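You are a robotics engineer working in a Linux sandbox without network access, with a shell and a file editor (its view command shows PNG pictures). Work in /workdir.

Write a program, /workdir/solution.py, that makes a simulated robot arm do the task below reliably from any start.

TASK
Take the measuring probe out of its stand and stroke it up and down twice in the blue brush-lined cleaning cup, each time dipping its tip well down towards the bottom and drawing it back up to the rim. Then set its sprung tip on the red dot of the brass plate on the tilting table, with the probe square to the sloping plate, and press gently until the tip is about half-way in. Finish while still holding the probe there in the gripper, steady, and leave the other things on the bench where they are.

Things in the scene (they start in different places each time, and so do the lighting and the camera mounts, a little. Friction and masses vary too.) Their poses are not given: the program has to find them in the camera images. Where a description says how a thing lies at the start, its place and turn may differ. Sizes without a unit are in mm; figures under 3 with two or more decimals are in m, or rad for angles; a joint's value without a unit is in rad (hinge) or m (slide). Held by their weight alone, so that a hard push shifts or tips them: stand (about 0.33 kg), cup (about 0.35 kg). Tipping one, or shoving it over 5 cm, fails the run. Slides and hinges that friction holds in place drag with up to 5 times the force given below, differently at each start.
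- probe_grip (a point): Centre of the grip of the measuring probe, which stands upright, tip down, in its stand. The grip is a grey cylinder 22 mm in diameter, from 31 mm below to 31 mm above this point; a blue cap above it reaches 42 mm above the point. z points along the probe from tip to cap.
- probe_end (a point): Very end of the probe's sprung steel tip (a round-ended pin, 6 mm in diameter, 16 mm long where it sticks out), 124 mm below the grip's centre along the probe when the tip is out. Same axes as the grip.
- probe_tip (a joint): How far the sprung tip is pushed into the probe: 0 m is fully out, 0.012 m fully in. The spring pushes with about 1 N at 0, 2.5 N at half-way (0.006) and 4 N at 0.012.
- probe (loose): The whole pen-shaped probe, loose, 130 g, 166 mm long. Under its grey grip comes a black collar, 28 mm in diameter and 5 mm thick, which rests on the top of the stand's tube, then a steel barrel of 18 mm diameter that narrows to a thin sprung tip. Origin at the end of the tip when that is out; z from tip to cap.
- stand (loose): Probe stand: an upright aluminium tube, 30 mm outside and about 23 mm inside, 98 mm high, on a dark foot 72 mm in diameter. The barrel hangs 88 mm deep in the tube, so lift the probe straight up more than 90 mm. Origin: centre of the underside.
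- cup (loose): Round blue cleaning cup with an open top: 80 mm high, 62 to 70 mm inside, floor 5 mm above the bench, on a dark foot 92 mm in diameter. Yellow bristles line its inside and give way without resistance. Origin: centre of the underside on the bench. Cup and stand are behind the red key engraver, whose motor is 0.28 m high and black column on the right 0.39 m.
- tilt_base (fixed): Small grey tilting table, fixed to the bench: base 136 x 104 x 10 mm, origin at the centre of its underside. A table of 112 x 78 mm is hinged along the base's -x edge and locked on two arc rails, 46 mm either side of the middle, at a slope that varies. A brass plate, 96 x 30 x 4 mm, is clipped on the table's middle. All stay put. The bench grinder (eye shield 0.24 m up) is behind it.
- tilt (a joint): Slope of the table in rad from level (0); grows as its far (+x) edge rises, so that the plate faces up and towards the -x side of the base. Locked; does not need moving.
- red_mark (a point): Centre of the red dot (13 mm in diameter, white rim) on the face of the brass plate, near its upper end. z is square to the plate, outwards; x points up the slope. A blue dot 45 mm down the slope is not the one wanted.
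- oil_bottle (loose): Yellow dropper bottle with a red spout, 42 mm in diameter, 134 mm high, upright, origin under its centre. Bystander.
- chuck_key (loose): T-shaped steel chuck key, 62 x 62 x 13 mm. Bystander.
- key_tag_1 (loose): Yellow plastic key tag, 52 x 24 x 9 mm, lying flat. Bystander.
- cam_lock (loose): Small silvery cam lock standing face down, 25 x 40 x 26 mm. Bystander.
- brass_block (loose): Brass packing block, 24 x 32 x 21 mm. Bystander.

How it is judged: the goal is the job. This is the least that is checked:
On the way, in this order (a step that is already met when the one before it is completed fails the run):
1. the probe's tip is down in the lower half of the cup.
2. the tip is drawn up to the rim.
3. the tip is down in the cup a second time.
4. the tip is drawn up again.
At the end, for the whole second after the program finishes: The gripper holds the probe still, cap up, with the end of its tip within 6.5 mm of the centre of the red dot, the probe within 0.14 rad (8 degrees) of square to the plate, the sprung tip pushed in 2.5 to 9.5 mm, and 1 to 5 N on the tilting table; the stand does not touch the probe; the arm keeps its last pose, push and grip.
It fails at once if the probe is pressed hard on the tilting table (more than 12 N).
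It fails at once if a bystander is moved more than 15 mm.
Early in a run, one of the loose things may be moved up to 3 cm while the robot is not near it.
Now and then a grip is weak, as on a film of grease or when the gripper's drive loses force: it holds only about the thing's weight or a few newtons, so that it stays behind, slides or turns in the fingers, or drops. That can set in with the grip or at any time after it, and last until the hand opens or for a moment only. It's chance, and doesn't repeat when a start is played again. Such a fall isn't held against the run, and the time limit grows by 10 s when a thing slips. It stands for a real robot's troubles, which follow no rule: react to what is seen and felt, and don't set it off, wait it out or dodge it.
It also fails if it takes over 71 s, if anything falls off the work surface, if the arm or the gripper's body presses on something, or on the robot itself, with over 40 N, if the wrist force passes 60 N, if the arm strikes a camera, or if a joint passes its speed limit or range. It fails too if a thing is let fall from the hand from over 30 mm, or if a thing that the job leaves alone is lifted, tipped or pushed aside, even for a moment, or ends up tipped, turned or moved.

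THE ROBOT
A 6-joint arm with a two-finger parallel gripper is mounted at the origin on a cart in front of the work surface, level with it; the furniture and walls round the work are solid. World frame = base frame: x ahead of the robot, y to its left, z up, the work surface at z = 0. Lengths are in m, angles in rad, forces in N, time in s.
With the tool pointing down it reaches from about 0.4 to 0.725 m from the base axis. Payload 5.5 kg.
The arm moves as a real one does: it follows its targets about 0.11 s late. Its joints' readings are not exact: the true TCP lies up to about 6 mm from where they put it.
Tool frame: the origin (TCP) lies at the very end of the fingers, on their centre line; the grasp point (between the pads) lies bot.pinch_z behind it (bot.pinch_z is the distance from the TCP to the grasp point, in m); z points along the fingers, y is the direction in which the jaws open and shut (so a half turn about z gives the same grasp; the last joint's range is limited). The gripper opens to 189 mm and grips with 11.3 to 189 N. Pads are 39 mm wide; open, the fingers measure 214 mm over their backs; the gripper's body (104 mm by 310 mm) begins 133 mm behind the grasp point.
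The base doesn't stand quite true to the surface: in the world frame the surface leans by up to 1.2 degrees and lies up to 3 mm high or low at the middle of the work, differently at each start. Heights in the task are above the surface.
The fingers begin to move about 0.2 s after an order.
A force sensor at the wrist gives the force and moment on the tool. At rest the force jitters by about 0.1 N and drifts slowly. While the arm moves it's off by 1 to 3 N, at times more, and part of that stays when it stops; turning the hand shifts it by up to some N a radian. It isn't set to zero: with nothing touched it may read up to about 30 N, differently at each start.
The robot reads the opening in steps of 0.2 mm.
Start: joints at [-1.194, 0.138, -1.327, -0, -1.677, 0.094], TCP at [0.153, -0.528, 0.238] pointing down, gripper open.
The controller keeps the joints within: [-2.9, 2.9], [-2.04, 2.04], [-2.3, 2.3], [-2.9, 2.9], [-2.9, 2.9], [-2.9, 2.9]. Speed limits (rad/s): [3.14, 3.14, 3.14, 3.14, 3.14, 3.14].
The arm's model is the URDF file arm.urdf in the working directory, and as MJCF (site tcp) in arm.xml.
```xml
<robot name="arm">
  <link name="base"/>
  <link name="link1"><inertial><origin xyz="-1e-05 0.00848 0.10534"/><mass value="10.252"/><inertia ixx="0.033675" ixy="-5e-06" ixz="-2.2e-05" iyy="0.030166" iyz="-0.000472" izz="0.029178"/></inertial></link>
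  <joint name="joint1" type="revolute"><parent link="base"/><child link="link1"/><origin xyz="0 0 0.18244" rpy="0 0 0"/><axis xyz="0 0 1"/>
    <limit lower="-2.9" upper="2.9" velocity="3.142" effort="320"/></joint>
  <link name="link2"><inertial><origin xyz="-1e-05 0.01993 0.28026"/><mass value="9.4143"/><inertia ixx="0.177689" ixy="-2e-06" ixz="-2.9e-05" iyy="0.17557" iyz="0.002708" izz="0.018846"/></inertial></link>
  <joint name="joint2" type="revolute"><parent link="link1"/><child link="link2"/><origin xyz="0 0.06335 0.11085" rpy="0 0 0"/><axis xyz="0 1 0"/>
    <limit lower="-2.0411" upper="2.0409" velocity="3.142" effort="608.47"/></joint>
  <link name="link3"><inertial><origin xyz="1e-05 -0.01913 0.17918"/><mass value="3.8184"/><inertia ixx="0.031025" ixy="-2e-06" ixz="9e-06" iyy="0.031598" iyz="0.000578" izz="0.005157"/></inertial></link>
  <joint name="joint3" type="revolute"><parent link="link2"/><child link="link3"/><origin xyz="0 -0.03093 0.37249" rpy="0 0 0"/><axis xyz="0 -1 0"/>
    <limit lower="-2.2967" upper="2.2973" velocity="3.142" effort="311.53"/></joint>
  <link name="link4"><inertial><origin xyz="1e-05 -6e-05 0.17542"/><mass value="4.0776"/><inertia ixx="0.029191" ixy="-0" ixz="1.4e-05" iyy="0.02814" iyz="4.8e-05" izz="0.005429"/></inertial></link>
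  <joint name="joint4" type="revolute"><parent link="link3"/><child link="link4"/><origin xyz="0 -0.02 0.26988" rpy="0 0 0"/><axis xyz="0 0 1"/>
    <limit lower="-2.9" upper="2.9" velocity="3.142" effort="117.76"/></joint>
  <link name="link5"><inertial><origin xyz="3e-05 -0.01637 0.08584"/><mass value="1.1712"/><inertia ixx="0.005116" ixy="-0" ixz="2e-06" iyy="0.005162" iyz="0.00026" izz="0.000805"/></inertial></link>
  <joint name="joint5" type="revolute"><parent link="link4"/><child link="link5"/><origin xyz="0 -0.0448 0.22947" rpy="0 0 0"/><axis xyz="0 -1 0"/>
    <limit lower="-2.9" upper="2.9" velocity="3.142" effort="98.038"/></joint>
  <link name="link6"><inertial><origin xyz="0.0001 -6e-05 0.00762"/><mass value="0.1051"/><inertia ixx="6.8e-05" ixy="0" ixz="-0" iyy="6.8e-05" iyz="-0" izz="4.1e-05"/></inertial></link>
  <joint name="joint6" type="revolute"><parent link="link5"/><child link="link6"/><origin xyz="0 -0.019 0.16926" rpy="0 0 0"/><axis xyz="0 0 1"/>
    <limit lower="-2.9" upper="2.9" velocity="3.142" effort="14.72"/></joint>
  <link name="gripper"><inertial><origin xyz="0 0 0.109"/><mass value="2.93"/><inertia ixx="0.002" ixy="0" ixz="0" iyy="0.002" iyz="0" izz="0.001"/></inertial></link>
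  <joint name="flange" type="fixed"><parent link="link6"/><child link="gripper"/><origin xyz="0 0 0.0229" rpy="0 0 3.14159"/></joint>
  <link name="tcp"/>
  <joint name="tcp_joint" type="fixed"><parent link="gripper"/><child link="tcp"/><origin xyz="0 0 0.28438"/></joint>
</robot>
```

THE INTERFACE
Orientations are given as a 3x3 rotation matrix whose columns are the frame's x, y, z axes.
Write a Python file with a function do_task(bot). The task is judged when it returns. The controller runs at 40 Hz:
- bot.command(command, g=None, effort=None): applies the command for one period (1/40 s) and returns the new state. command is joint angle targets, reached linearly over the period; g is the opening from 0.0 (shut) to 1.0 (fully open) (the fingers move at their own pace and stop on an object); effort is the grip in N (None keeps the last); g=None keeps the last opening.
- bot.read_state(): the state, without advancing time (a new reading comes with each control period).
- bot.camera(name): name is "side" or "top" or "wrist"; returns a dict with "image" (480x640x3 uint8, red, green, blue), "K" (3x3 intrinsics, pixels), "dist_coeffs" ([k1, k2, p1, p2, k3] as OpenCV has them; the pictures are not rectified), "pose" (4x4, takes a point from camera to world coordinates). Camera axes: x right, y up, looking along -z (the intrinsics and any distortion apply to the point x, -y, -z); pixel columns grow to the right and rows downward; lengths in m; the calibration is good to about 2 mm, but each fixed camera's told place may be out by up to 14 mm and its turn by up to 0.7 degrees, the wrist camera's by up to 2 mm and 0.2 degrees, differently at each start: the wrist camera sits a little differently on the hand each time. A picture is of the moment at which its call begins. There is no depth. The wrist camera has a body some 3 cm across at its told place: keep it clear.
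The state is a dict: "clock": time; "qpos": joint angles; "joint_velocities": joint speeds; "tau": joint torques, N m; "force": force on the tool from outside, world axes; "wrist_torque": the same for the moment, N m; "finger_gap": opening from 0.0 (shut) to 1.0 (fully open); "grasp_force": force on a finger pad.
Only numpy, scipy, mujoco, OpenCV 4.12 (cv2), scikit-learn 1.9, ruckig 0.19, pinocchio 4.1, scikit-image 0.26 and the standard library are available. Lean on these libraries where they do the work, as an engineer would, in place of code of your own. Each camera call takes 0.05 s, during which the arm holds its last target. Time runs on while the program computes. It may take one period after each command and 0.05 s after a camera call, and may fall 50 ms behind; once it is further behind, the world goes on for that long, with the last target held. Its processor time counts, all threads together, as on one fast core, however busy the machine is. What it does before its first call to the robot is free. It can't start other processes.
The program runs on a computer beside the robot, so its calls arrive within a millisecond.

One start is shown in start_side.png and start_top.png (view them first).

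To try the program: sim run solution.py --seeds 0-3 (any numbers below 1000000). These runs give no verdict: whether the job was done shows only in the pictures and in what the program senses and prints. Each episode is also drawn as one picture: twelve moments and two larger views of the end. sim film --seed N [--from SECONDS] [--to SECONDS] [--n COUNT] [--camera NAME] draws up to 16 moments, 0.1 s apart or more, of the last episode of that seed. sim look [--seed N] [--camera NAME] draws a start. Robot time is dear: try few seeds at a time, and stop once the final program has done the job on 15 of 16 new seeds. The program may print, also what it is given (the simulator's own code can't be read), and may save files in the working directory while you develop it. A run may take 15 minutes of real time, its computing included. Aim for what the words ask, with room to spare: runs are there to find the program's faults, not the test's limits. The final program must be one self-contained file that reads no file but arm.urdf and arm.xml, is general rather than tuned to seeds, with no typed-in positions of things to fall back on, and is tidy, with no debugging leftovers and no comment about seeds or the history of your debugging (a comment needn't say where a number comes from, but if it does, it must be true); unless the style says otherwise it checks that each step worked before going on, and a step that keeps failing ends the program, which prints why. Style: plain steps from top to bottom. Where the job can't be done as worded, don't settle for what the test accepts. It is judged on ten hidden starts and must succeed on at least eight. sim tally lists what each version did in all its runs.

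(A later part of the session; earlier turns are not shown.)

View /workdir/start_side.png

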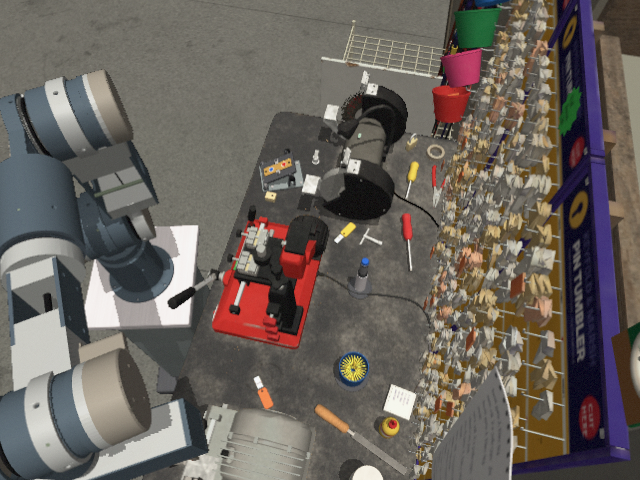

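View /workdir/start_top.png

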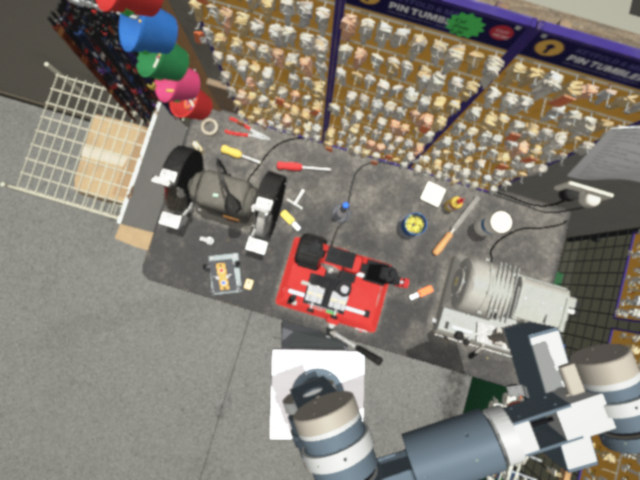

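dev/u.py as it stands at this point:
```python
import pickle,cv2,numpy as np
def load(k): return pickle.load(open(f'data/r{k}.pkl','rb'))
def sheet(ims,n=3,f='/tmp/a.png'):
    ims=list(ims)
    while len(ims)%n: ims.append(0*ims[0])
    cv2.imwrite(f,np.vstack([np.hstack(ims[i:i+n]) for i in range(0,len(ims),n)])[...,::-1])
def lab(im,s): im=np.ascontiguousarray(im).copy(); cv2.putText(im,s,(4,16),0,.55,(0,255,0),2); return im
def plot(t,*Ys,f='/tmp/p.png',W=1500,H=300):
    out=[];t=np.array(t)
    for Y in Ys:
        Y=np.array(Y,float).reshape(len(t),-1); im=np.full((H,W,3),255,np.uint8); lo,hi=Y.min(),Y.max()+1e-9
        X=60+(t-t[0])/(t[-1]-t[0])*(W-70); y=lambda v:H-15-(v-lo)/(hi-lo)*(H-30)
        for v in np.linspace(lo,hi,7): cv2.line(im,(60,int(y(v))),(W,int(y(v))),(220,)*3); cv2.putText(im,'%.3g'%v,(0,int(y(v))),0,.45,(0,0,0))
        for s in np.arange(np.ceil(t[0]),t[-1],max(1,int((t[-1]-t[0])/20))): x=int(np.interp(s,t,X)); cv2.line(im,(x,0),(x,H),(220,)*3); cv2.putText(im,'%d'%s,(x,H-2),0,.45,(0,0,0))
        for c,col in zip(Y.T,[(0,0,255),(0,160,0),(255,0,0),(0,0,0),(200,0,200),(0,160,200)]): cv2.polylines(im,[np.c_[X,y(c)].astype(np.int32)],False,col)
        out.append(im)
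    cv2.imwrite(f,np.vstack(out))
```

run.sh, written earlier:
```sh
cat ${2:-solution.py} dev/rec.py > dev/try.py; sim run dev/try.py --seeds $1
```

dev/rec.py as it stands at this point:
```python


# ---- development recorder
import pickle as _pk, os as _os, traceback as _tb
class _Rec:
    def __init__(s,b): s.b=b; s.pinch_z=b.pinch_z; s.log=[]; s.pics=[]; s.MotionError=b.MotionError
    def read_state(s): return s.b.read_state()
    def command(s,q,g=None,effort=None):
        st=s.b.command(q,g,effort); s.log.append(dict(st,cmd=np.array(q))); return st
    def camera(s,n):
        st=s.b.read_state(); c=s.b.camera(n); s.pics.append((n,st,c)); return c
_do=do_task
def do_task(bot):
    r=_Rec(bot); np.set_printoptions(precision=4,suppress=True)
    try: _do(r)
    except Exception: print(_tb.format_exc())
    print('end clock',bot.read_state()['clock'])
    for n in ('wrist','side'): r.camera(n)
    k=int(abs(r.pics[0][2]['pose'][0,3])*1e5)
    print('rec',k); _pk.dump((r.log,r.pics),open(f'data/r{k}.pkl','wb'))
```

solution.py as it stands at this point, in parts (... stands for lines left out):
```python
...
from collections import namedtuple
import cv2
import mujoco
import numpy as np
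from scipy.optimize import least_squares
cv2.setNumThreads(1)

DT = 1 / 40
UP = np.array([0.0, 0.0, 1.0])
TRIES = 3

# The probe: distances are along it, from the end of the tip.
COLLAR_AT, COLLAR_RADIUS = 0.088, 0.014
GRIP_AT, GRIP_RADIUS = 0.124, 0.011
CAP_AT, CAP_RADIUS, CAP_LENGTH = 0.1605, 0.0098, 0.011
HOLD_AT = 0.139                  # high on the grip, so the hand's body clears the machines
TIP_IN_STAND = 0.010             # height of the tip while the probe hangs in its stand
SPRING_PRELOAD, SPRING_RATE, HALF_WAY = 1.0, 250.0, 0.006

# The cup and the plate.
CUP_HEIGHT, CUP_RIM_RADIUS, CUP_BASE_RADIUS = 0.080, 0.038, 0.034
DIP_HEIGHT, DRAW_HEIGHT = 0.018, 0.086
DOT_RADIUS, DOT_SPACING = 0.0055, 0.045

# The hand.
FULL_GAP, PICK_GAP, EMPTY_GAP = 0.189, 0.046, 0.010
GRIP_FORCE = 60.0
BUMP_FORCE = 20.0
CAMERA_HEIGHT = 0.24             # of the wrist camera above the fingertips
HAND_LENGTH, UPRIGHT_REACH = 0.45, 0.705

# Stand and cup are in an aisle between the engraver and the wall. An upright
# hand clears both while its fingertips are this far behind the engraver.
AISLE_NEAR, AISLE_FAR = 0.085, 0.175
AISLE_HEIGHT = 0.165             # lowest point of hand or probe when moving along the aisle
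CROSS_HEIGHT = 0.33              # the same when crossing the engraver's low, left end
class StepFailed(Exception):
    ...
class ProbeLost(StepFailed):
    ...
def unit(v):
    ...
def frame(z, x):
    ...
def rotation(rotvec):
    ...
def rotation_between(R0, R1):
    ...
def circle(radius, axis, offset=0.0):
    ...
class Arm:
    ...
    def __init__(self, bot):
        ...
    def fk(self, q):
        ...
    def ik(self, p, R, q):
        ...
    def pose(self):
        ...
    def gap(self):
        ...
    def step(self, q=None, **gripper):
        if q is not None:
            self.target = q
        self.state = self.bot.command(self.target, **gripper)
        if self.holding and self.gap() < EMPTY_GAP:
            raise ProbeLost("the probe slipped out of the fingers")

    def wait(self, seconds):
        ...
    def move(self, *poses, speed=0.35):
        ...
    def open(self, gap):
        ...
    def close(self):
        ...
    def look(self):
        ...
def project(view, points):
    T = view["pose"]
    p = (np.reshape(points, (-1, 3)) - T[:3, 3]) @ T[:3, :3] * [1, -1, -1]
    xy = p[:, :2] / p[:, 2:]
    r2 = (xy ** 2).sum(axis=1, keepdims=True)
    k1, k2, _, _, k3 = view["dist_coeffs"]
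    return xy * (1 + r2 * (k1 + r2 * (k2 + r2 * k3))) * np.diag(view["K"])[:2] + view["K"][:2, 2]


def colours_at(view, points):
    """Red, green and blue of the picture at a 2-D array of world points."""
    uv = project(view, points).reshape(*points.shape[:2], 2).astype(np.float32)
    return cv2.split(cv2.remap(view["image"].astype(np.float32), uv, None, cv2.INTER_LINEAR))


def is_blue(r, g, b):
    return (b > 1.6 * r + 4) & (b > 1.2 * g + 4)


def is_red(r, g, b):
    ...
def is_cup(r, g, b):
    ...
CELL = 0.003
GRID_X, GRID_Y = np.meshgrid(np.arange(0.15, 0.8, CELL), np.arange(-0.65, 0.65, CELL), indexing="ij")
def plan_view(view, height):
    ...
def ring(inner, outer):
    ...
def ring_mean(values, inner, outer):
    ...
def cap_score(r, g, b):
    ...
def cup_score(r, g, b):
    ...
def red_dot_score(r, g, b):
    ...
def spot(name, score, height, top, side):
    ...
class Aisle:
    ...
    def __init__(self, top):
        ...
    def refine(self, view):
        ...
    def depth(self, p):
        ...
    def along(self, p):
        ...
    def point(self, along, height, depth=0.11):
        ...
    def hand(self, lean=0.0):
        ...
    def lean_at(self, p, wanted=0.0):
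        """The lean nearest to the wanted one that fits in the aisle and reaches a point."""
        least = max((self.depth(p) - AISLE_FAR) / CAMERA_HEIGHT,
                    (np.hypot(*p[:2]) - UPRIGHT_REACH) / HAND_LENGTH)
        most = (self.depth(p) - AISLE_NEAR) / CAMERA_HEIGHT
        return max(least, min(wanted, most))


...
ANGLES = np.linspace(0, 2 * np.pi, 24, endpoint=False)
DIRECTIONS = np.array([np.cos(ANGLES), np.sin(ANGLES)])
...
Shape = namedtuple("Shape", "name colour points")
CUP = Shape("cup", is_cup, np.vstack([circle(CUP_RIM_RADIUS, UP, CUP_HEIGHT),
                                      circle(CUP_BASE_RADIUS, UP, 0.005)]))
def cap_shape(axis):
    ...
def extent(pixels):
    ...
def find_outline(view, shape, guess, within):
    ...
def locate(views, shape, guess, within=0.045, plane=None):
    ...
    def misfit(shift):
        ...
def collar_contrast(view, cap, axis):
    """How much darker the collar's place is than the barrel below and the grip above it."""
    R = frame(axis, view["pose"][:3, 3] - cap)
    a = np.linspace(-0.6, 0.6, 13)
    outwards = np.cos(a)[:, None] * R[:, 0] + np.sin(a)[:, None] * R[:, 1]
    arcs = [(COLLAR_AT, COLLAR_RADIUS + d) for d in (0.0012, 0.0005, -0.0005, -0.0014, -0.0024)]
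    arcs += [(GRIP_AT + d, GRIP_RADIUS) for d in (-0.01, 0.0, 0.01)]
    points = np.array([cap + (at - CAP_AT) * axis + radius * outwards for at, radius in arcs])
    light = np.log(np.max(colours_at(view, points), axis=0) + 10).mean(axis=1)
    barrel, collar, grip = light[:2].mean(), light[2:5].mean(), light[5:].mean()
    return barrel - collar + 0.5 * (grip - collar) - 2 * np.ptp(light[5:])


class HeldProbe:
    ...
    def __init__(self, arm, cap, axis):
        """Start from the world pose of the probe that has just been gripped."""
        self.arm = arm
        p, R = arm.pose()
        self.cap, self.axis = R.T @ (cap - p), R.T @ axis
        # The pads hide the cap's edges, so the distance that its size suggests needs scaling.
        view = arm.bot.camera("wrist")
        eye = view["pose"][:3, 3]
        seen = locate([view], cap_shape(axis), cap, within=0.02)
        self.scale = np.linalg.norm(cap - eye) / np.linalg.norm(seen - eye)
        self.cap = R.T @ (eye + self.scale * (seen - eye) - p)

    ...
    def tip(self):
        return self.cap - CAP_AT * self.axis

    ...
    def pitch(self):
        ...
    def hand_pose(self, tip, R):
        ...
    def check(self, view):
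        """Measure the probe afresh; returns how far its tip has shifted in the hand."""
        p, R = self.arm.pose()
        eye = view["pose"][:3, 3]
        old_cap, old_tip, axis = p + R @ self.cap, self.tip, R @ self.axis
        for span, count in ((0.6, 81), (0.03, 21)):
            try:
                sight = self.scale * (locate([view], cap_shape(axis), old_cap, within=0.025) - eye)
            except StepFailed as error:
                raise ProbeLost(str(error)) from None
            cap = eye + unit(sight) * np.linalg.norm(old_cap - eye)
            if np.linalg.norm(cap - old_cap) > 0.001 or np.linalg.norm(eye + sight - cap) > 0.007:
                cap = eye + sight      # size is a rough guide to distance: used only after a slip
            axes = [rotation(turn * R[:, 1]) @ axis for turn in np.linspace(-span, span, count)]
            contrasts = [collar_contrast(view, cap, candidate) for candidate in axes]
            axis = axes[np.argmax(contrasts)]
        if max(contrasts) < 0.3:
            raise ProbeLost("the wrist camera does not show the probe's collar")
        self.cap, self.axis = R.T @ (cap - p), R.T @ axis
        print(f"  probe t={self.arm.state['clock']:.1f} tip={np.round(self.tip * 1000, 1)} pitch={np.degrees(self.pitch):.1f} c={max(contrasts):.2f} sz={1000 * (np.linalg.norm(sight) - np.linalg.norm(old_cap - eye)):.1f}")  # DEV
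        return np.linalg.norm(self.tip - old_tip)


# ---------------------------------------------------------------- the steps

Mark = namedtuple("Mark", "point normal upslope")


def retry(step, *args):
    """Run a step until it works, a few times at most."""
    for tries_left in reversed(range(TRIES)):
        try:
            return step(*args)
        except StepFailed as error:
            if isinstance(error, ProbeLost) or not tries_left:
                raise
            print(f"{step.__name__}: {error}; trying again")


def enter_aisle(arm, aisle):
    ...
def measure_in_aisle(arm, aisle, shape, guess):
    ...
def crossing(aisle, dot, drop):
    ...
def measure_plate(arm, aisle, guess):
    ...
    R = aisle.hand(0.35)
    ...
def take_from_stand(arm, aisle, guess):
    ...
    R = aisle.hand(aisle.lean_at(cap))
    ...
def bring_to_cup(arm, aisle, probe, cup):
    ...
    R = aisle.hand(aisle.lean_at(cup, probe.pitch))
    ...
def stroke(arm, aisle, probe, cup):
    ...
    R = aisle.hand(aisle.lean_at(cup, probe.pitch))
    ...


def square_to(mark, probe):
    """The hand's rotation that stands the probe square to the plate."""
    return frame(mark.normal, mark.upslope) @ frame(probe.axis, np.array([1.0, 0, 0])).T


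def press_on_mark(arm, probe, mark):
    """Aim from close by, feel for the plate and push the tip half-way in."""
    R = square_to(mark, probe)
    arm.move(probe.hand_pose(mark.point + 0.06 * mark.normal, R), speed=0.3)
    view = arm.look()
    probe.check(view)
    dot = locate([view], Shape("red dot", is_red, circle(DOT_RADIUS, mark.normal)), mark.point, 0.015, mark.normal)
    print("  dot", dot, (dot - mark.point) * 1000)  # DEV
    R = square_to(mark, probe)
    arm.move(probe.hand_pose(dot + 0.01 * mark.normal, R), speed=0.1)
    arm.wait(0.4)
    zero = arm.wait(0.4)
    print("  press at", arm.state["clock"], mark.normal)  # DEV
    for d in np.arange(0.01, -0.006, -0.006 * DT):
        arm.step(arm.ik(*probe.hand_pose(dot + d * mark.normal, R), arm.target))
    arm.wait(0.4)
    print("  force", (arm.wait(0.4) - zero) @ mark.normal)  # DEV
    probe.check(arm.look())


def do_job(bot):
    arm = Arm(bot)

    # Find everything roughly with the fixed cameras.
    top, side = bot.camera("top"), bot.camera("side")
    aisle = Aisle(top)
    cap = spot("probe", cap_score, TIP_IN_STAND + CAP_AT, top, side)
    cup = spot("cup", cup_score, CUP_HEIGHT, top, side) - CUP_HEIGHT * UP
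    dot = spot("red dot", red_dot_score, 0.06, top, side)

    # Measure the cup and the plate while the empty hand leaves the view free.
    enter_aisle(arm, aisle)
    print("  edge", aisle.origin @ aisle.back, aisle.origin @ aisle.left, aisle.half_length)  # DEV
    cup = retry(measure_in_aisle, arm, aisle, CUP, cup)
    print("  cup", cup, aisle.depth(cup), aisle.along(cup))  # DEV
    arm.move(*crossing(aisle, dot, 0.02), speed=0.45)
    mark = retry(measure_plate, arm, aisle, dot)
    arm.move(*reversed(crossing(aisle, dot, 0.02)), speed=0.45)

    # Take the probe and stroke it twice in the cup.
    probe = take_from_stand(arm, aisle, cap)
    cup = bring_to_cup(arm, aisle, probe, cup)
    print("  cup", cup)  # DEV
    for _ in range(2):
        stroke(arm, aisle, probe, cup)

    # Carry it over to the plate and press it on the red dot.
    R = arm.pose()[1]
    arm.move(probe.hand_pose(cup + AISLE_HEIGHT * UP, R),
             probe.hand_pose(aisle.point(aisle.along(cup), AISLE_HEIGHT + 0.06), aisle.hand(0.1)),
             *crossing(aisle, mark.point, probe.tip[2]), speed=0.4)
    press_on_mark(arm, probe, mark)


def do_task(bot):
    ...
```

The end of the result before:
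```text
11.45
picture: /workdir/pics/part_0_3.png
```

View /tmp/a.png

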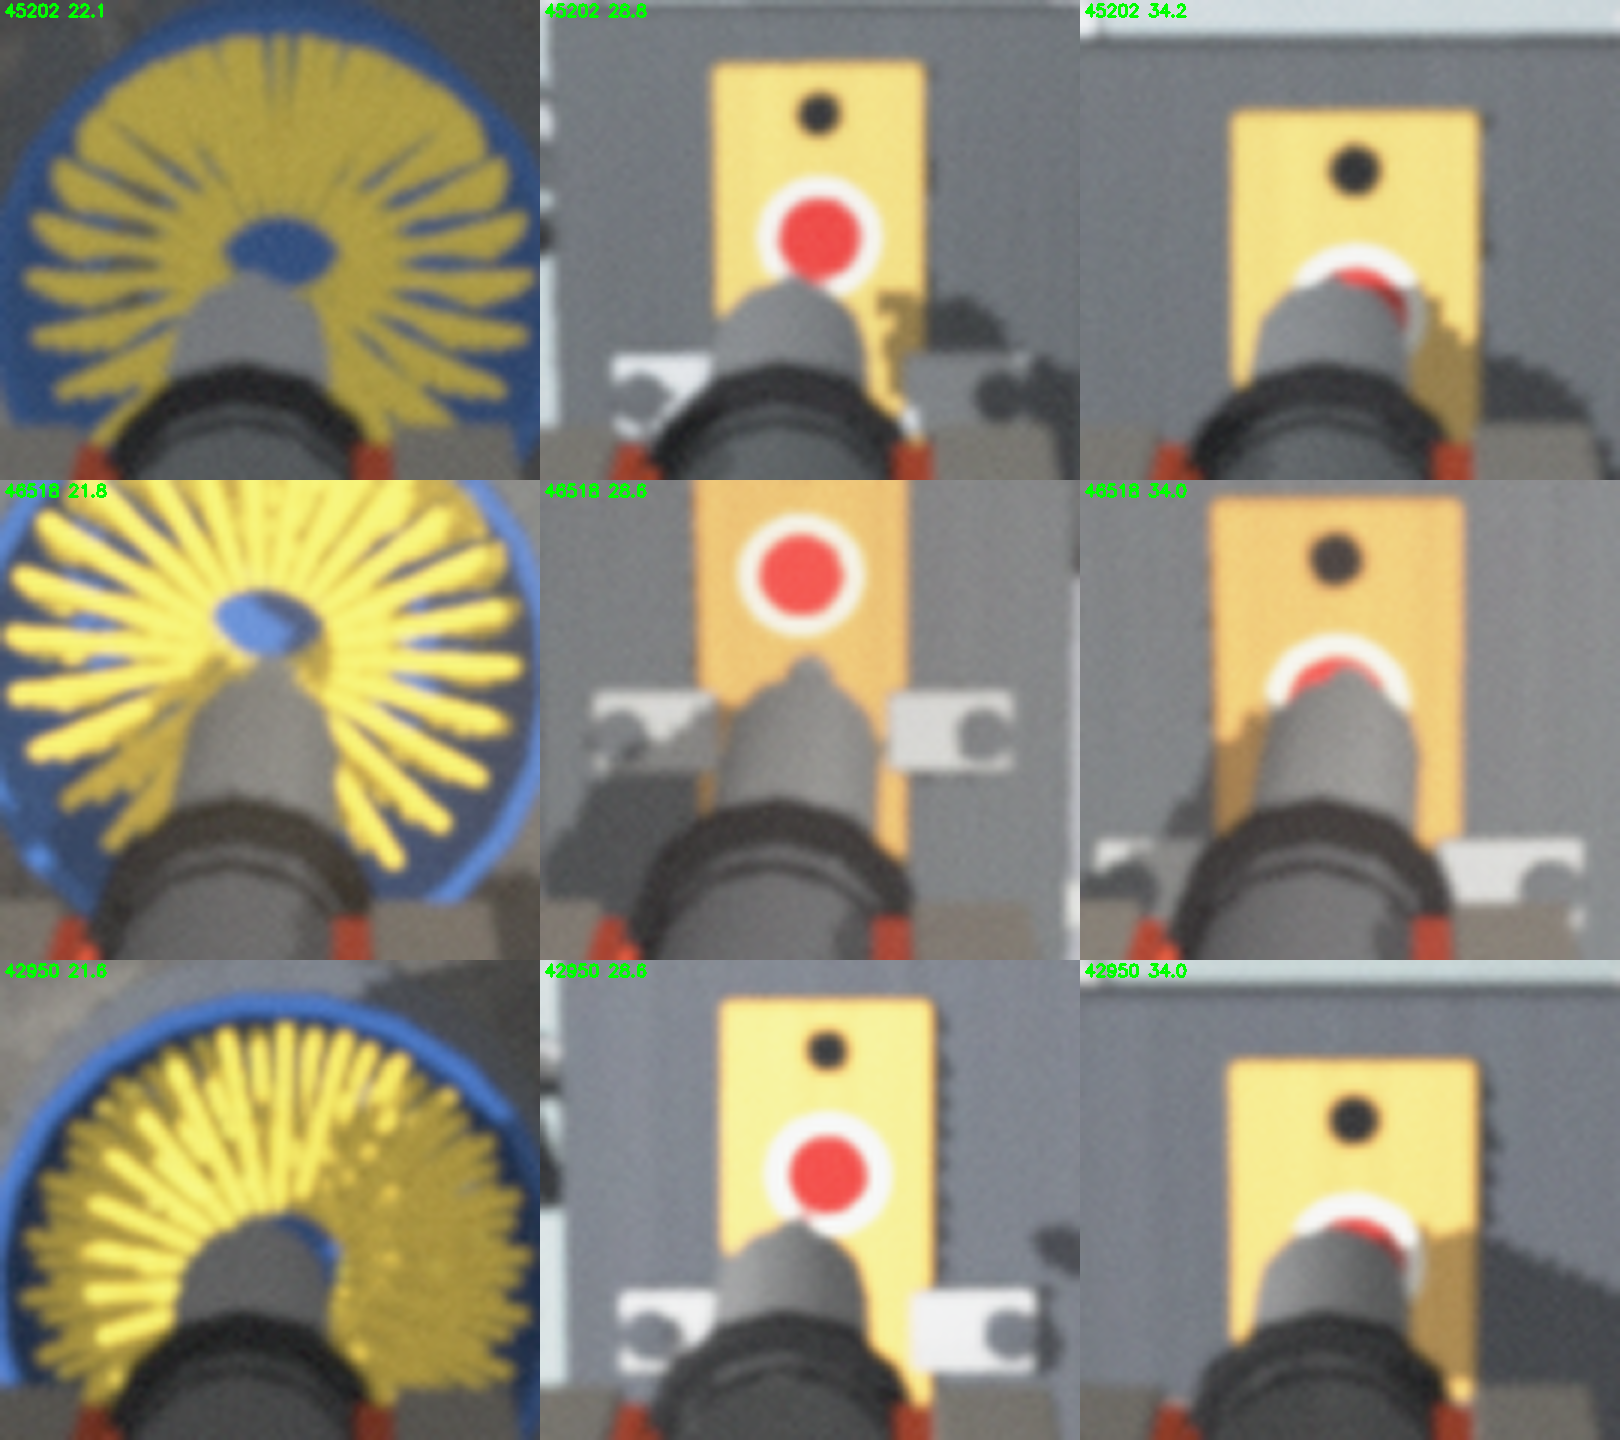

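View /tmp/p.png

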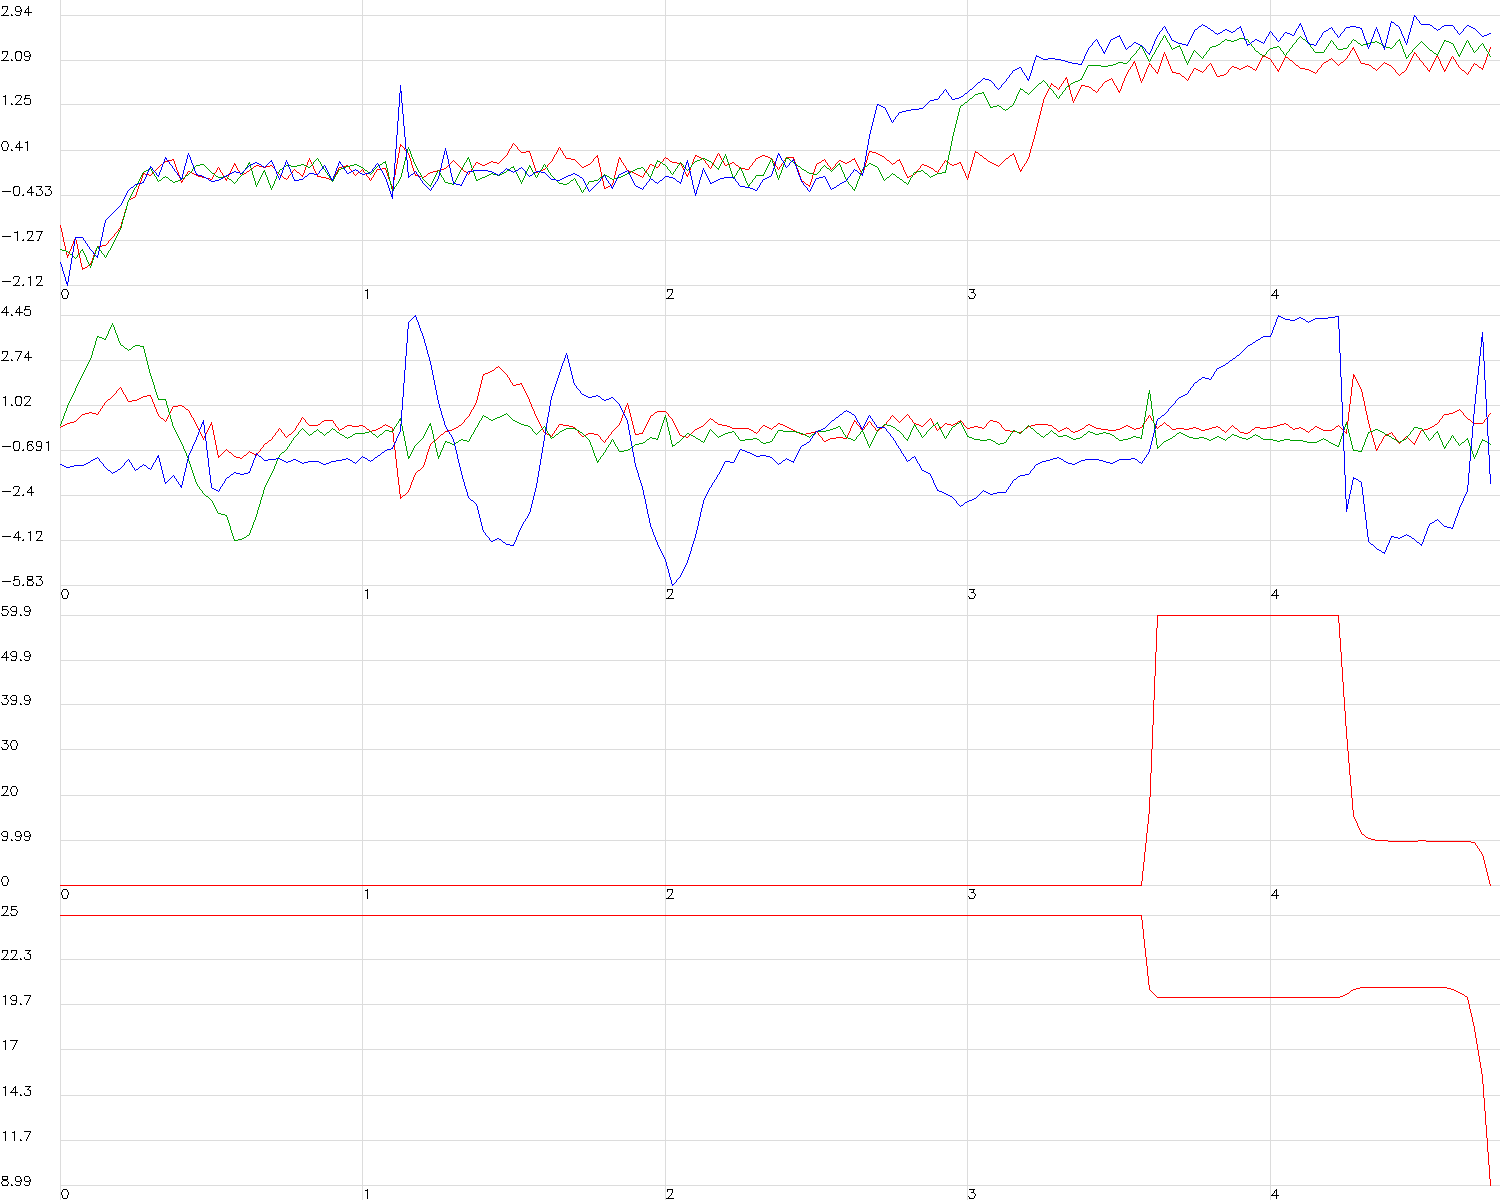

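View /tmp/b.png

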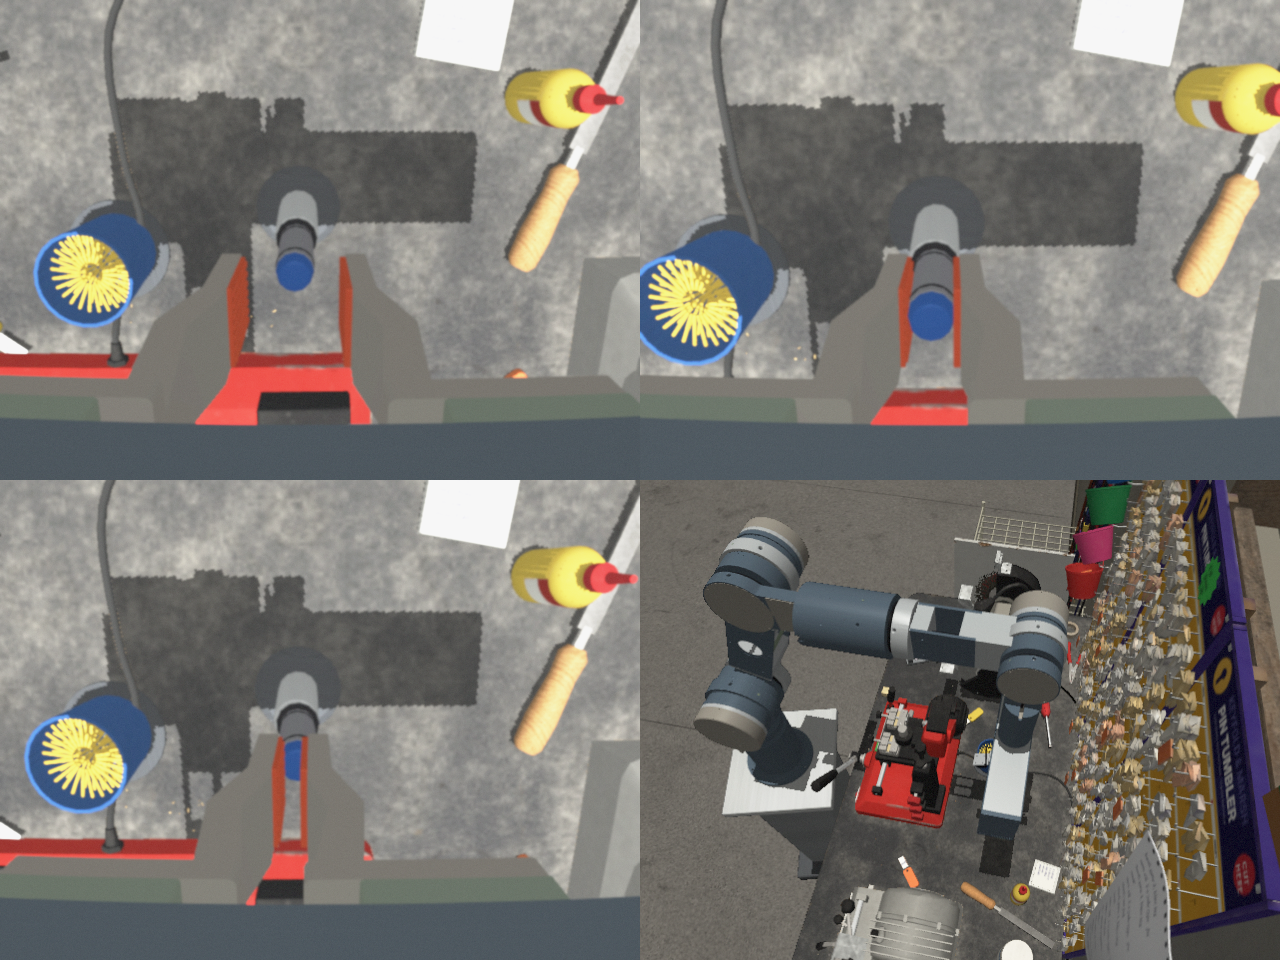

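```bash
cd /workdir; cat > dev/t4.py <<'E'
import sys; sys.path[:0]=['.','dev']
from u import *
from solution import *
np.set_printoptions(precision=2,suppress=True,linewidth=150)
for k in (45202,46518,42950,41991):
    log,P=load(k); g=np.array([l['grasp_force'] for l in log]); i=np.argmax(g>1)
    print(k,g[i:i+60:3],g[i+60::60]); print(np.array([l['force'][2]-log[i-3]['force'][2] for l in log[i:i+30:3]]))
class B:
    def read_state(s): return log[0]
a=Arm(B()); V=[]
for k,tip,pit in ((45202,[-7.2,1.5,127.8],2.3),(46518,[5.4,-.5,127.4],-2.6),(42950,[-5.4,1.7,128.3],1.9)):
    log,P=load(k); n,s,c=[p for p in P if p[0]=='wrist'][-3]; p,R=a.fk(s['qpos']); pit=np.radians(pit)
    V.append((c,p+R@tip/1000,R@[np.sin(pit),0,-np.cos(pit)],R))
ims=[]
for c,tip,ax,R in V:
    best=[]
    for r1,h2 in ((.004,.026),(.004,.030),(.005,.03),(.004,.034),(.005,.036),(.006,.03),(.007,.024)):
        nose=np.vstack([circle(r,ax,h) for r,h in ((.0015,.0004),(.0026,.0015),(.003,.003),(r1,.016),(.009,h2))])
        uv=project(c,tip+nose); an=np.linspace(-1.2,1.2,25); D=np.c_[np.sin(an),-np.cos(an)]
        E=uv[(uv@D.T).argmax(0)]
        im=c['image'].astype(np.float32); sat=(im[...,0]-im[...,2])/(im[...,0]+im[...,2])
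        sh=np.mgrid[-10:10:.25,-10:10:.25].reshape(2,-1).T
        f=lambda o:cv2.remap(sat,(sh[:,None]+E+o*D).astype(np.float32),None,1).mean(1)
        sc=f(1)-f(-1); print(r1,h2,sc.max(),sh[sc.argmax()]); best.append((sc.max(),uv+sh[sc.argmax()]))
    z=cv2.resize(c['image'][200:260,270:330],None,fx=10,fy=10,interpolation=cv2.INTER_CUBIC)
    for q in max(best,key=lambda b:b[0])[1]: cv2.circle(z,tuple(((q-[270,200]+.5)*10).astype(int)),1,(0,255,0),-1)
    ims.append(z); print()
sheet(ims)
E
python dev/t4.py
```

View /tmp/a.png

```text
45202 [17.95 59.75 59.75 59.74 59.75 59.75 59.74 59.75 59.75 59.75 59.75 59.75 59.74 59.75 59.74 59.75 59.75 59.75 59.75 59.75] [59.74 59.75 59.75 59.75 59.75 59.75 59.75 59.75 59.75 59.74 59.75 59.75]
[ 0.1  -1.2  -0.69 -0.67 -1.09 -1.07 -0.81 -0.72 -0.68 -0.6 ]
46518 [17.22 59.81 59.81 59.81 59.82 59.81 59.81 59.81 59.81 59.81 59.81 59.81 59.81 59.81 59.81 59.81 59.81 59.81 59.81 59.81] [59.81 59.81 59.81 59.81 59.81 59.81 59.81 59.81 59.81 59.81 59.81 59.82]
[-0.44  1.45  2.36  2.95  3.43  4.17  4.78  4.9   5.31  4.52]
42950 [19.48 59.7  59.7  59.7  59.71 59.71 59.71 59.71 59.71 59.71 59.69 59.71 59.7  59.7  59.7  59.7  59.7  59.7  59.7  59.7 ] [59.7  59.7  59.7  59.7  59.7  59.7  59.7  59.7  59.7  59.7  59.7  59.71]
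[ 0.45 -1.5  -0.75 -1.33  5.58  8.34  8.59  8.38  8.36  8.38]
41991 [16.8  59.88 59.87 59.88 59.88 59.88 59.88 59.88 59.88 15.35  9.95  9.75  9.97  9.73  9.56  0.  ] []
[ 0.32  2.06  2.88  3.46  4.05  4.68  5.35  5.22  5.4  -0.68]
0.004 0.026 0.15078467 [-3.5   0.25]
0.004 0.03 0.14866668 [-3.5 -1. ]
0.005 0.03 0.14866668 [-3.5 -1. ]
0.004 0.034 0.18330728 [-2.75 -2.25]
0.005 0.036 0.19189514 [-3.  -2.5]
0.006 0.03 0.14848289 [-3.5 -1. ]
0.007 0.024 0.15191618 [-3.5   0.75]

0.004 0.026 0.15104844 [1.5 0.5]
0.004 0.03 0.14709927 [ 2.   -2.25]
0.005 0.03 0.14709927 [ 2.   -2.25]
0.004 0.034 0.17832163 [ 2. -3.]
0.005 0.036 0.17907673 [ 2. -3.]
0.006 0.03 0.14592005 [ 2.   -2.25]
0.007 0.024 0.15005119 [1.25 1.25]

0.004 0.026 0.116763785 [-3.75  0.75]
0.004 0.03 0.11639076 [-3.75 -0.5 ]
0.005 0.03 0.11639076 [-3.75 -0.5 ]
0.004 0.034 0.16588986 [ 1.   -4.75]
0.005 0.036 0.1842382 [ 1.   -4.75]
0.006 0.03 0.11548787 [-3.75 -0.5 ]
0.007 0.024 0.11690906 [-3.75  1.25]
```

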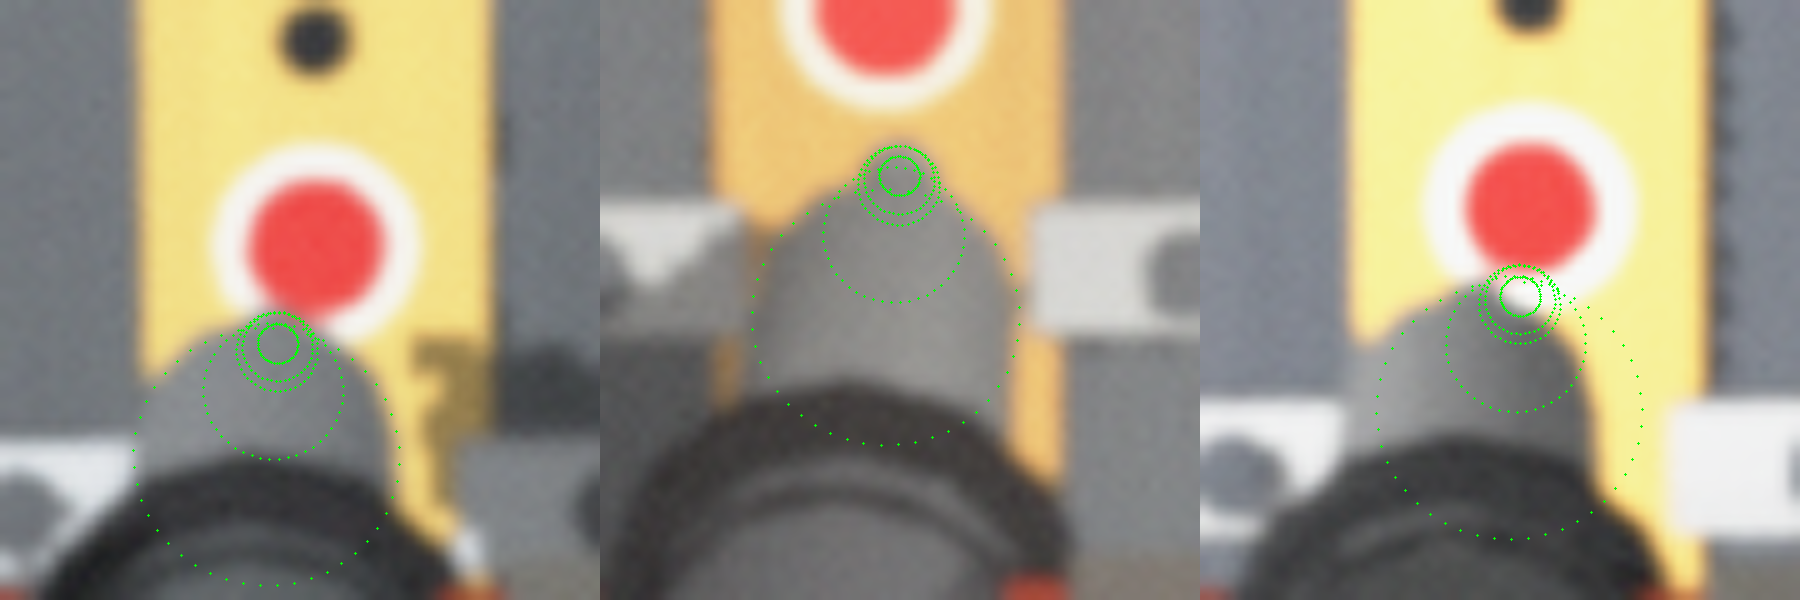

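```bash
cd /workdir; python - <<'E'
s=open('solution.py').read()
s=s.replace('''COLLAR_AT, COLLAR_RADIUS = 0.088, 0.014
''','''NOSE = [(0.0004, 0.0015), (0.0015, 0.0026), (0.003, 0.003), (0.036, 0.009)]   # (distance, radius)
COLLAR_AT, COLLAR_RADIUS = 0.088, 0.014
''')
s=s.replace("for d in (0.0012, 0.0005, -0.0005, -0.0014, -0.0024)]","for d in (0.0004, -0.0003, -0.0013, -0.0022, -0.0032)]")
s=s.replace('''def colours_at(view, points):
    """Red, green and blue of the picture at a 2-D array of world points."""
    uv = project(view, points).reshape(*points.shape[:2], 2).astype(np.float32)
    return cv2.split(cv2.remap(view["image"].astype(np.float32), uv, None, cv2.INTER_LINEAR))
''','''def sample(view, pixels):
    """Red, green and blue of the picture at a 2-D array of pixel positions."""
    colours = cv2.remap(view["image"], pixels.astype(np.float32), None, cv2.INTER_LINEAR)
    return cv2.split(colours.astype(np.float32))


def colours_at(view, points):
    """The same at a 2-D array of world points."""
    return sample(view, project(view, points).reshape(*points.shape[:2], 2))
''')
s=s.replace('''        self.cap, self.axis = R.T @ (cap - p), R.T @ axis
        # The pads''','''        self.axis, self.trim = R.T @ axis, np.zeros(3)
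        # The pads''')
s=s.replace("return self.cap - CAP_AT * self.axis","return self.cap - CAP_AT * self.axis + self.trim")
s=s.replace('''        return np.linalg.norm(self.tip - old_tip)
''','''        return np.linalg.norm(self.tip - old_tip)

    def sight_tip(self, view):
        """Trim the tip's position from the outline of the grey nose against the brass plate."""
        p, R = self.arm.pose()
        tip = p + R @ self.tip
        nose = project(view, np.vstack([tip + circle(radius, R @ self.axis, at) for at, radius in NOSE]))
        a = np.linspace(-1.3, 1.3, 27)
        outwards = np.column_stack([np.sin(a), -np.cos(a)])
        edge = nose[(nose @ outwards.T).argmax(axis=0)]
        shifts = np.mgrid[-8:8:0.25, -8:8:0.25].reshape(2, -1).T
        (r0, _, b0), (r1, _, b1) = (sample(view, shifts[:, None] + edge + d * outwards) for d in (-1.2, 1.2))
        contrast = ((r1 - b1) - (r0 - b0)).mean(axis=1)
        if contrast.max() < 15:
            raise StepFailed("the wrist camera does not show the probe's nose against the plate")
        camera = view["pose"]
        per_pixel = (camera[:3, 3] - tip) @ camera[:3, 2] / view["K"][0, 0]
        self.trim = self.trim + R.T @ camera[:3, :2] @ (shifts[contrast.argmax()] * [1, -1]) * per_pixel
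        print("  nose", shifts[contrast.argmax()], contrast.max())  # DEV
''')
a=s.index('def press_on_mark'); b=s.index('def do_job')
s=s[:a]+'''def take_aim(arm, probe, mark):
    """Hover where the camera shows the nose on bare brass below the dot; returns the dot's place."""
    R = square_to(mark, probe)
    towards_camera = R @ unit(CAMERA_IN_HAND - probe.tip)
    arm.move(probe.hand_pose(mark.point - 0.018 * mark.upslope + 0.045 * towards_camera, R), speed=0.3)
    view = arm.look()
    if probe.check(view) > 0.005:
        raise StepFailed("the probe has shifted in the fingers")
    probe.sight_tip(view)
    disc = Shape("red dot", is_red, circle(DOT_RADIUS, mark.normal))
    return locate([view], disc, mark.point, within=0.015, plane=mark.normal)


def press_on_mark(arm, probe, mark):
    """Feel for the plate at the red dot and push the tip half-way in."""
    dot = take_aim(arm, probe, mark)
    R = square_to(mark, probe)

    def pose_at(height):
        return probe.hand_pose(dot + height * mark.normal, R)

    arm.move(pose_at(FEEL_RANGE), speed=0.1)
    arm.wait(0.35)
    zero = arm.wait(0.25)

    # The spring's preload makes the force jump when the tip touches.
    heights, pushes = [], []
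    for height in np.arange(FEEL_RANGE, -FEEL_RANGE, -FEEL_SPEED * DT):
        arm.step(arm.ik(*pose_at(height), arm.target))
        heights.append((arm.pose()[0] - pose_at(0.0)[0]) @ mark.normal)
        pushes.append((arm.state["force"] - zero) @ mark.normal)
        if len(pushes) > 4 and min(pushes[-4:]) > 0.65 * SPRING_PRELOAD:
            break
    else:
        raise StepFailed("the tip did not meet the plate")
    touch = heights[-4]

    arm.move(pose_at(touch - HALF_WAY), speed=0.012)
    arm.wait(0.3)
    push = (arm.wait(0.3) - zero) @ mark.normal
    depth = (push - SPRING_PRELOAD) / SPRING_RATE
    print(f"  touch {touch * 1000:.1f} push {push:.2f} travel {1000 * (touch - (arm.pose()[0] - pose_at(0.0)[0]) @ mark.normal):.1f}")  # DEV
    if abs(depth - HALF_WAY) > 0.0025:
        raise StepFailed(f"the push on the plate is {push:.1f} N")
    if probe.check(arm.bot.camera("wrist")) > 0.003:
        raise StepFailed("the probe shifted in the fingers while pressing")


'''+s[b:]
s=s.replace("CAMERA_HEIGHT = 0.24             # of the wrist camera above the fingertips","CAMERA_IN_HAND = np.array([0.09, 0.01, -0.243])")
s=s.replace("CAMERA_HEIGHT","-CAMERA_IN_HAND[2]")
s=s.replace("DOT_RADIUS, DOT_SPACING = 0.0055, 0.045","DOT_RADIUS, DOT_SPACING = 0.0058, 0.045\nFEEL_RANGE, FEEL_SPEED = 0.011, 0.008")
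s=s.replace('''    probe = take_from_stand(arm, aisle, cap)
''','''    for _ in range(3):
        try:
            probe = take_from_stand(arm, aisle, cap)
            break
        except ProbeLost as error:
            print(error)
            arm.open(PICK_GAP)
            arm.wait(0.4)
            p, R = arm.pose()
            arm.move((np.r_[p[:2], 0.27], R))
''')
s=s.replace("    press_on_mark(arm, probe, mark)\n\n\ndef do_task","    retry(press_on_mark, arm, probe, mark)\n\n\ndef do_task")
s=s.replace('''        if self.holding and self.gap()''','''        if self.holding and self.state["grasp_force"] < 0.9 * GRIP_FORCE:  # DEV
            self.state = self.bot.command(self.target, effort=180)  # DEV
        if self.holding and self.gap()''')
open('solution.py','w').write(s)
s=open('dev/rec.py').read()
s=s.replace("    for n in ('wrist'","""    g0=0;o=[]
    for l in r.log:
        if abs(l['grasp_force']-g0)>max(3,.1*g0): g0=l['grasp_force']; o.append('%.2f:%.0f/%.1f'%(l['clock'],g0,l['finger_gap']*189))
    print('grip',*o[:40])
    for n in ('wrist'""")
open('dev/rec.py','w').write(s)
E
sh dev/run.sh 3-8
```

```text
seed 3: ran (34.35 s)
  peaks (forces smoothed over 0.04 s; joint_speed as a share of its limit): {'wrist_N': 5.47, 'joint_speed': 0.4}
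  printed:
      edge 0.4906807937806185 0.042657152153250055 0.1787407224562883
      cup [ 0.5967 -0.0557 -0.    ] 0.09950138593007375 0.061623382225646575
      plate [0.4377 0.3657 0.0522] 0.04475994342296509 [17.0003  7.893 ]
      cap [ 0.5894 -0.2197  0.1602] 0.1358437194829593 -0.09846008941679416 0.0
      cap [ 0.5894 -0.2199  0.1602]
      probe t=17.4 tip=[  0.2   0.9 127.3] pitch=-0.3 c=0.95 sz=0.8
      probe t=18.6 tip=[ -0.4   0.4 133.5] pitch=-0.5 c=0.96 sz=6.1
      cup [ 0.5969 -0.0557 -0.    ]
      probe t=21.6 tip=[ -0.3   0.5 133.6] pitch=-0.5 c=1.02 sz=2.4
      probe t=24.3 tip=[ -0.7   0.5 133.6] pitch=-0.3 c=0.99 sz=2.5
      probe t=28.5 tip=[  2.    0.6 133.2] pitch=-1.5 c=0.54 sz=-3.2
      nose [0.5  2.75] 68.37037
      touch -4.0 push 2.77 travel 6.0
      probe t=32.9 tip=[  0.5   0.9 132.7] pitch=-1.7 c=0.48 sz=-2.8
    Done: the probe is cleaned and held on the red dot.
    end clock 32.95
    grip 15.10:16/20.7 15.12:60/20.1 17.82:34/20.3 17.85:15/20.6 17.88:11/20.7 17.93:180/19.3
    rec 41991
seed 4: ran (34.3 s)
  peaks (forces smoothed over 0.04 s; joint_speed as a share of its limit): {'wrist_N': 7.52, 'joint_speed': 0.55}
  printed:
      edge 0.4892463238666148 0.06081943566938769 0.17779402686218834
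      cup [ 0.6068 -0.1896 -0.0005] 0.14618779443324662 -0.07855323578621971
      plate [0.4271 0.3744 0.0636] 0.04506042185444236 [23.0307  5.9583]
      cap [0.5963 0.0521 0.1648] 0.07049927794947533 0.15118379350220973 -0.05967375329434023
      cap [0.5972 0.0512 0.1648]
      probe t=17.5 tip=[  3.1   0.9 127.2] pitch=-1.9 c=0.74 sz=-5.8
      probe t=18.9 tip=[  3.3   0.8 127.3] pitch=-1.9 c=0.67 sz=-1.8
      cup [ 0.6069 -0.1894 -0.0005]
      probe t=21.9 tip=[  3.6   0.8 127.2] pitch=-2.0 c=0.74 sz=-6.8
      probe t=24.6 tip=[  3.6   0.8 127.2] pitch=-2.0 c=0.73 sz=-6.1
      probe t=29.0 tip=[  4.1   1.2 119.2] pitch=-1.0 c=0.68 sz=-8.8
    press_on_mark: the probe has shifted in the fingers; trying again
      probe t=29.6 tip=[  4.1   1.3 119.2] pitch=-1.0 c=0.73 sz=-0.8
      nose [ 0.25 -1.75] 73.40741
      touch 5.5 push 2.60 travel 6.0
      probe t=32.9 tip=[  6.2   1.4 119.4] pitch=-1.3 c=0.70 sz=-2.8
    Done: the probe is cleaned and held on the red dot.
    end clock 32.9
    grip 15.18:13/20.7 15.20:60/20.1
    rec 46203
seed 5: ran (34.95 s)
  peaks (forces smoothed over 0.04 s; joint_speed as a share of its limit): {'wrist_N': 6.92, 'joint_speed': 0.46}
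  printed:
      edge 0.49281674366354056 0.05620240965221551 0.17784569758916127
      cup [ 0.5378 -0.1135 -0.0062] 0.05575126859292811 -0.021157324410916004
      plate [0.4752 0.3853 0.063 ] 0.0449661706817063 [19.94    9.3343]
      cap [ 0.612  -0.3641  0.1567] 0.19442369424785788 -0.24265750888927712 0.0799328981393329
      cap [ 0.6132 -0.3645  0.1567]
      probe t=18.1 tip=[-14.2   1.7 126.8] pitch=5.5 c=0.43 sz=0.0
      probe t=19.5 tip=[-13.3   1.7 126.9] pitch=5.1 c=0.38 sz=-1.6
      cup [ 0.5379 -0.1137 -0.0062]
      probe t=22.4 tip=[-14.4   1.6 126.9] pitch=5.6 c=0.46 sz=3.7
      probe t=25.2 tip=[-14.4   1.6 126.9] pitch=5.6 c=0.42 sz=3.9
      probe t=29.4 tip=[-15.8   1.7 126.6] pitch=6.0 c=0.51 sz=-4.3
      nose [-4.   -1.25] 56.88889
      touch -1.1 push 2.49 travel 5.9
      probe t=33.5 tip=[-15.1  -1.3 126.9] pitch=6.1 c=0.52 sz=-0.2
    Done: the probe is cleaned and held on the red dot.
    end clock 33.55
    grip 15.75:28/20.7 15.78:60/20.1
    rec 42270
seed 6: ran (34.25 s)
  peaks (forces smoothed over 0.04 s; joint_speed as a share of its limit): {'wrist_N': 9.19, 'joint_speed': 0.44}
  printed:
      edge 0.48923124658020195 0.04322077768653288 0.1786529248900166
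      cup [ 0.6345 -0.1316 -0.0001] 0.15785590132376554 -0.009758209763022935
      plate [0.4739 0.3398 0.0591] 0.04488596149741702 [ 14.6119 -17.1254]
      cap [ 0.6325 -0.2757  0.1651] 0.19251937153612506 -0.1496566426559474 0.07209617916100851
      cap [ 0.6329 -0.2758  0.1651]
      probe t=17.6 tip=[-13.2   1.5 127.8] pitch=5.1 c=0.39 sz=-1.7
      probe t=18.7 tip=[-13.2   1.5 127.8] pitch=5.1 c=0.51 sz=-1.7
      cup [ 0.6351 -0.1316 -0.0001]
      probe t=21.7 tip=[-13.7   1.4 127.8] pitch=5.2 c=0.51 sz=-2.4
      probe t=24.4 tip=[-13.2   1.4 127.8] pitch=5.1 c=0.50 sz=-2.5
      probe t=28.5 tip=[-14.7   1.5 127.7] pitch=5.6 c=0.76 sz=-3.8
      nose [-1.5  -0.25] 70.74074
      touch -2.8 push 2.63 travel 6.0
      probe t=32.8 tip=[-14.2   0.3 127.8] pitch=5.6 c=0.77 sz=-1.0
    Done: the probe is cleaned and held on the red dot.
    end clock 32.85
    grip 15.30:14/20.7 15.32:60/20.1
    rec 44736
seed 7: ran (33.98 s)
  peaks (forces smoothed over 0.04 s; joint_speed as a share of its limit): {'wrist_N': 5.95, 'joint_speed': 0.41}
  printed:
      edge 0.48923805410409604 0.050058859153799706 0.1773564059733419
      cup [ 0.5827 -0.0944 -0.0008] 0.09832233360635673 0.0069656302371508645
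      plate [0.4316 0.3124 0.0656] 0.04485624450210656 [21.8203 10.8914]
      cap [ 0.5909 -0.2841  0.1623] 0.1545000559746831 -0.17438589484552275 0.0
      cap [ 0.5918 -0.2844  0.1623]
      probe t=17.5 tip=[ -2.7   0.8 127.6] pitch=0.9 c=0.73 sz=2.4
      probe t=18.7 tip=[ -2.9   0.7 127.7] pitch=1.1 c=0.67 sz=5.8
      cup [ 0.5829 -0.0947 -0.0008]
      probe t=21.7 tip=[ -2.5   0.7 127.7] pitch=0.9 c=0.64 sz=5.1
      probe t=24.4 tip=[ -2.5   0.7 127.7] pitch=0.9 c=0.63 sz=5.3
      probe t=28.5 tip=[ -2.3   0.8 127.4] pitch=0.5 c=0.70 sz=-5.3
      nose [-3.25  0.  ] 65.85185
      touch -1.0 push 2.51 travel 6.0
      probe t=32.5 tip=[ -1.8  -1.7 127.4] pitch=0.4 c=0.71 sz=-4.2
    Done: the probe is cleaned and held on the red dot.
    end clock 32.575
    grip 15.20:21/20.7 15.22:60/20.1
    rec 42725
seed 8: ran (33.7 s)
  peaks (forces smoothed over 0.04 s; joint_speed as a share of its limit): {'wrist_N': 6.52, 'joint_speed': 0.38}
  printed:
      edge 0.4893540787486525 0.046200962934381674 0.17904746494124119
      cup [ 0.6251 -0.2293 -0.0035] 0.1738828189985932 -0.10507325156502374
      plate [0.4218 0.2674 0.0474] 0.04471958610215889 [8.7079 7.4152]
      cap [ 0.6736 -0.0373  0.1639] 0.1707333502780331 0.0928907773911826 0.0
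      cap [ 0.6743 -0.0374  0.1639]
      probe t=17.4 tip=[ -4.6   0.3 128. ] pitch=1.4 c=0.95 sz=2.1
      probe t=18.7 tip=[ -4.3   0.3 127.9] pitch=1.3 c=0.93 sz=-1.4
      cup [ 0.6257 -0.229  -0.0035]
      probe t=21.6 tip=[ -4.3   0.3 127.9] pitch=1.3 c=0.98 sz=-1.3
      probe t=24.4 tip=[ -4.3   0.3 127.9] pitch=1.3 c=0.99 sz=-1.4
      probe t=28.6 tip=[ -2.4   0.4 127.9] pitch=0.6 c=0.32 sz=-1.9
      nose [0.5 1.5] 60.592594
      touch 2.0 push 2.52 travel 6.0
      probe t=32.2 tip=[ -4.    0.7 127.6] pitch=0.7 c=0.45 sz=-1.8
    Done: the probe is cleaned and held on the red dot.
    end clock 32.3
    grip 15.12:12/20.7 15.15:60/20.1
    rec 43103
seed 3 drawn, picture: /workdir/pics/film_18_3.png
seed 4 drawn, picture: /workdir/pics/film_18_4.png
seed 5 drawn, picture: /workdir/pics/film_18_5.png
seed 6 drawn, picture: /workdir/pics/film_18_6.png
seed 7 drawn, picture: /workdir/pics/film_18_7.png
seed 8 drawn, picture: /workdir/pics/film_18_8.png
6 run
```

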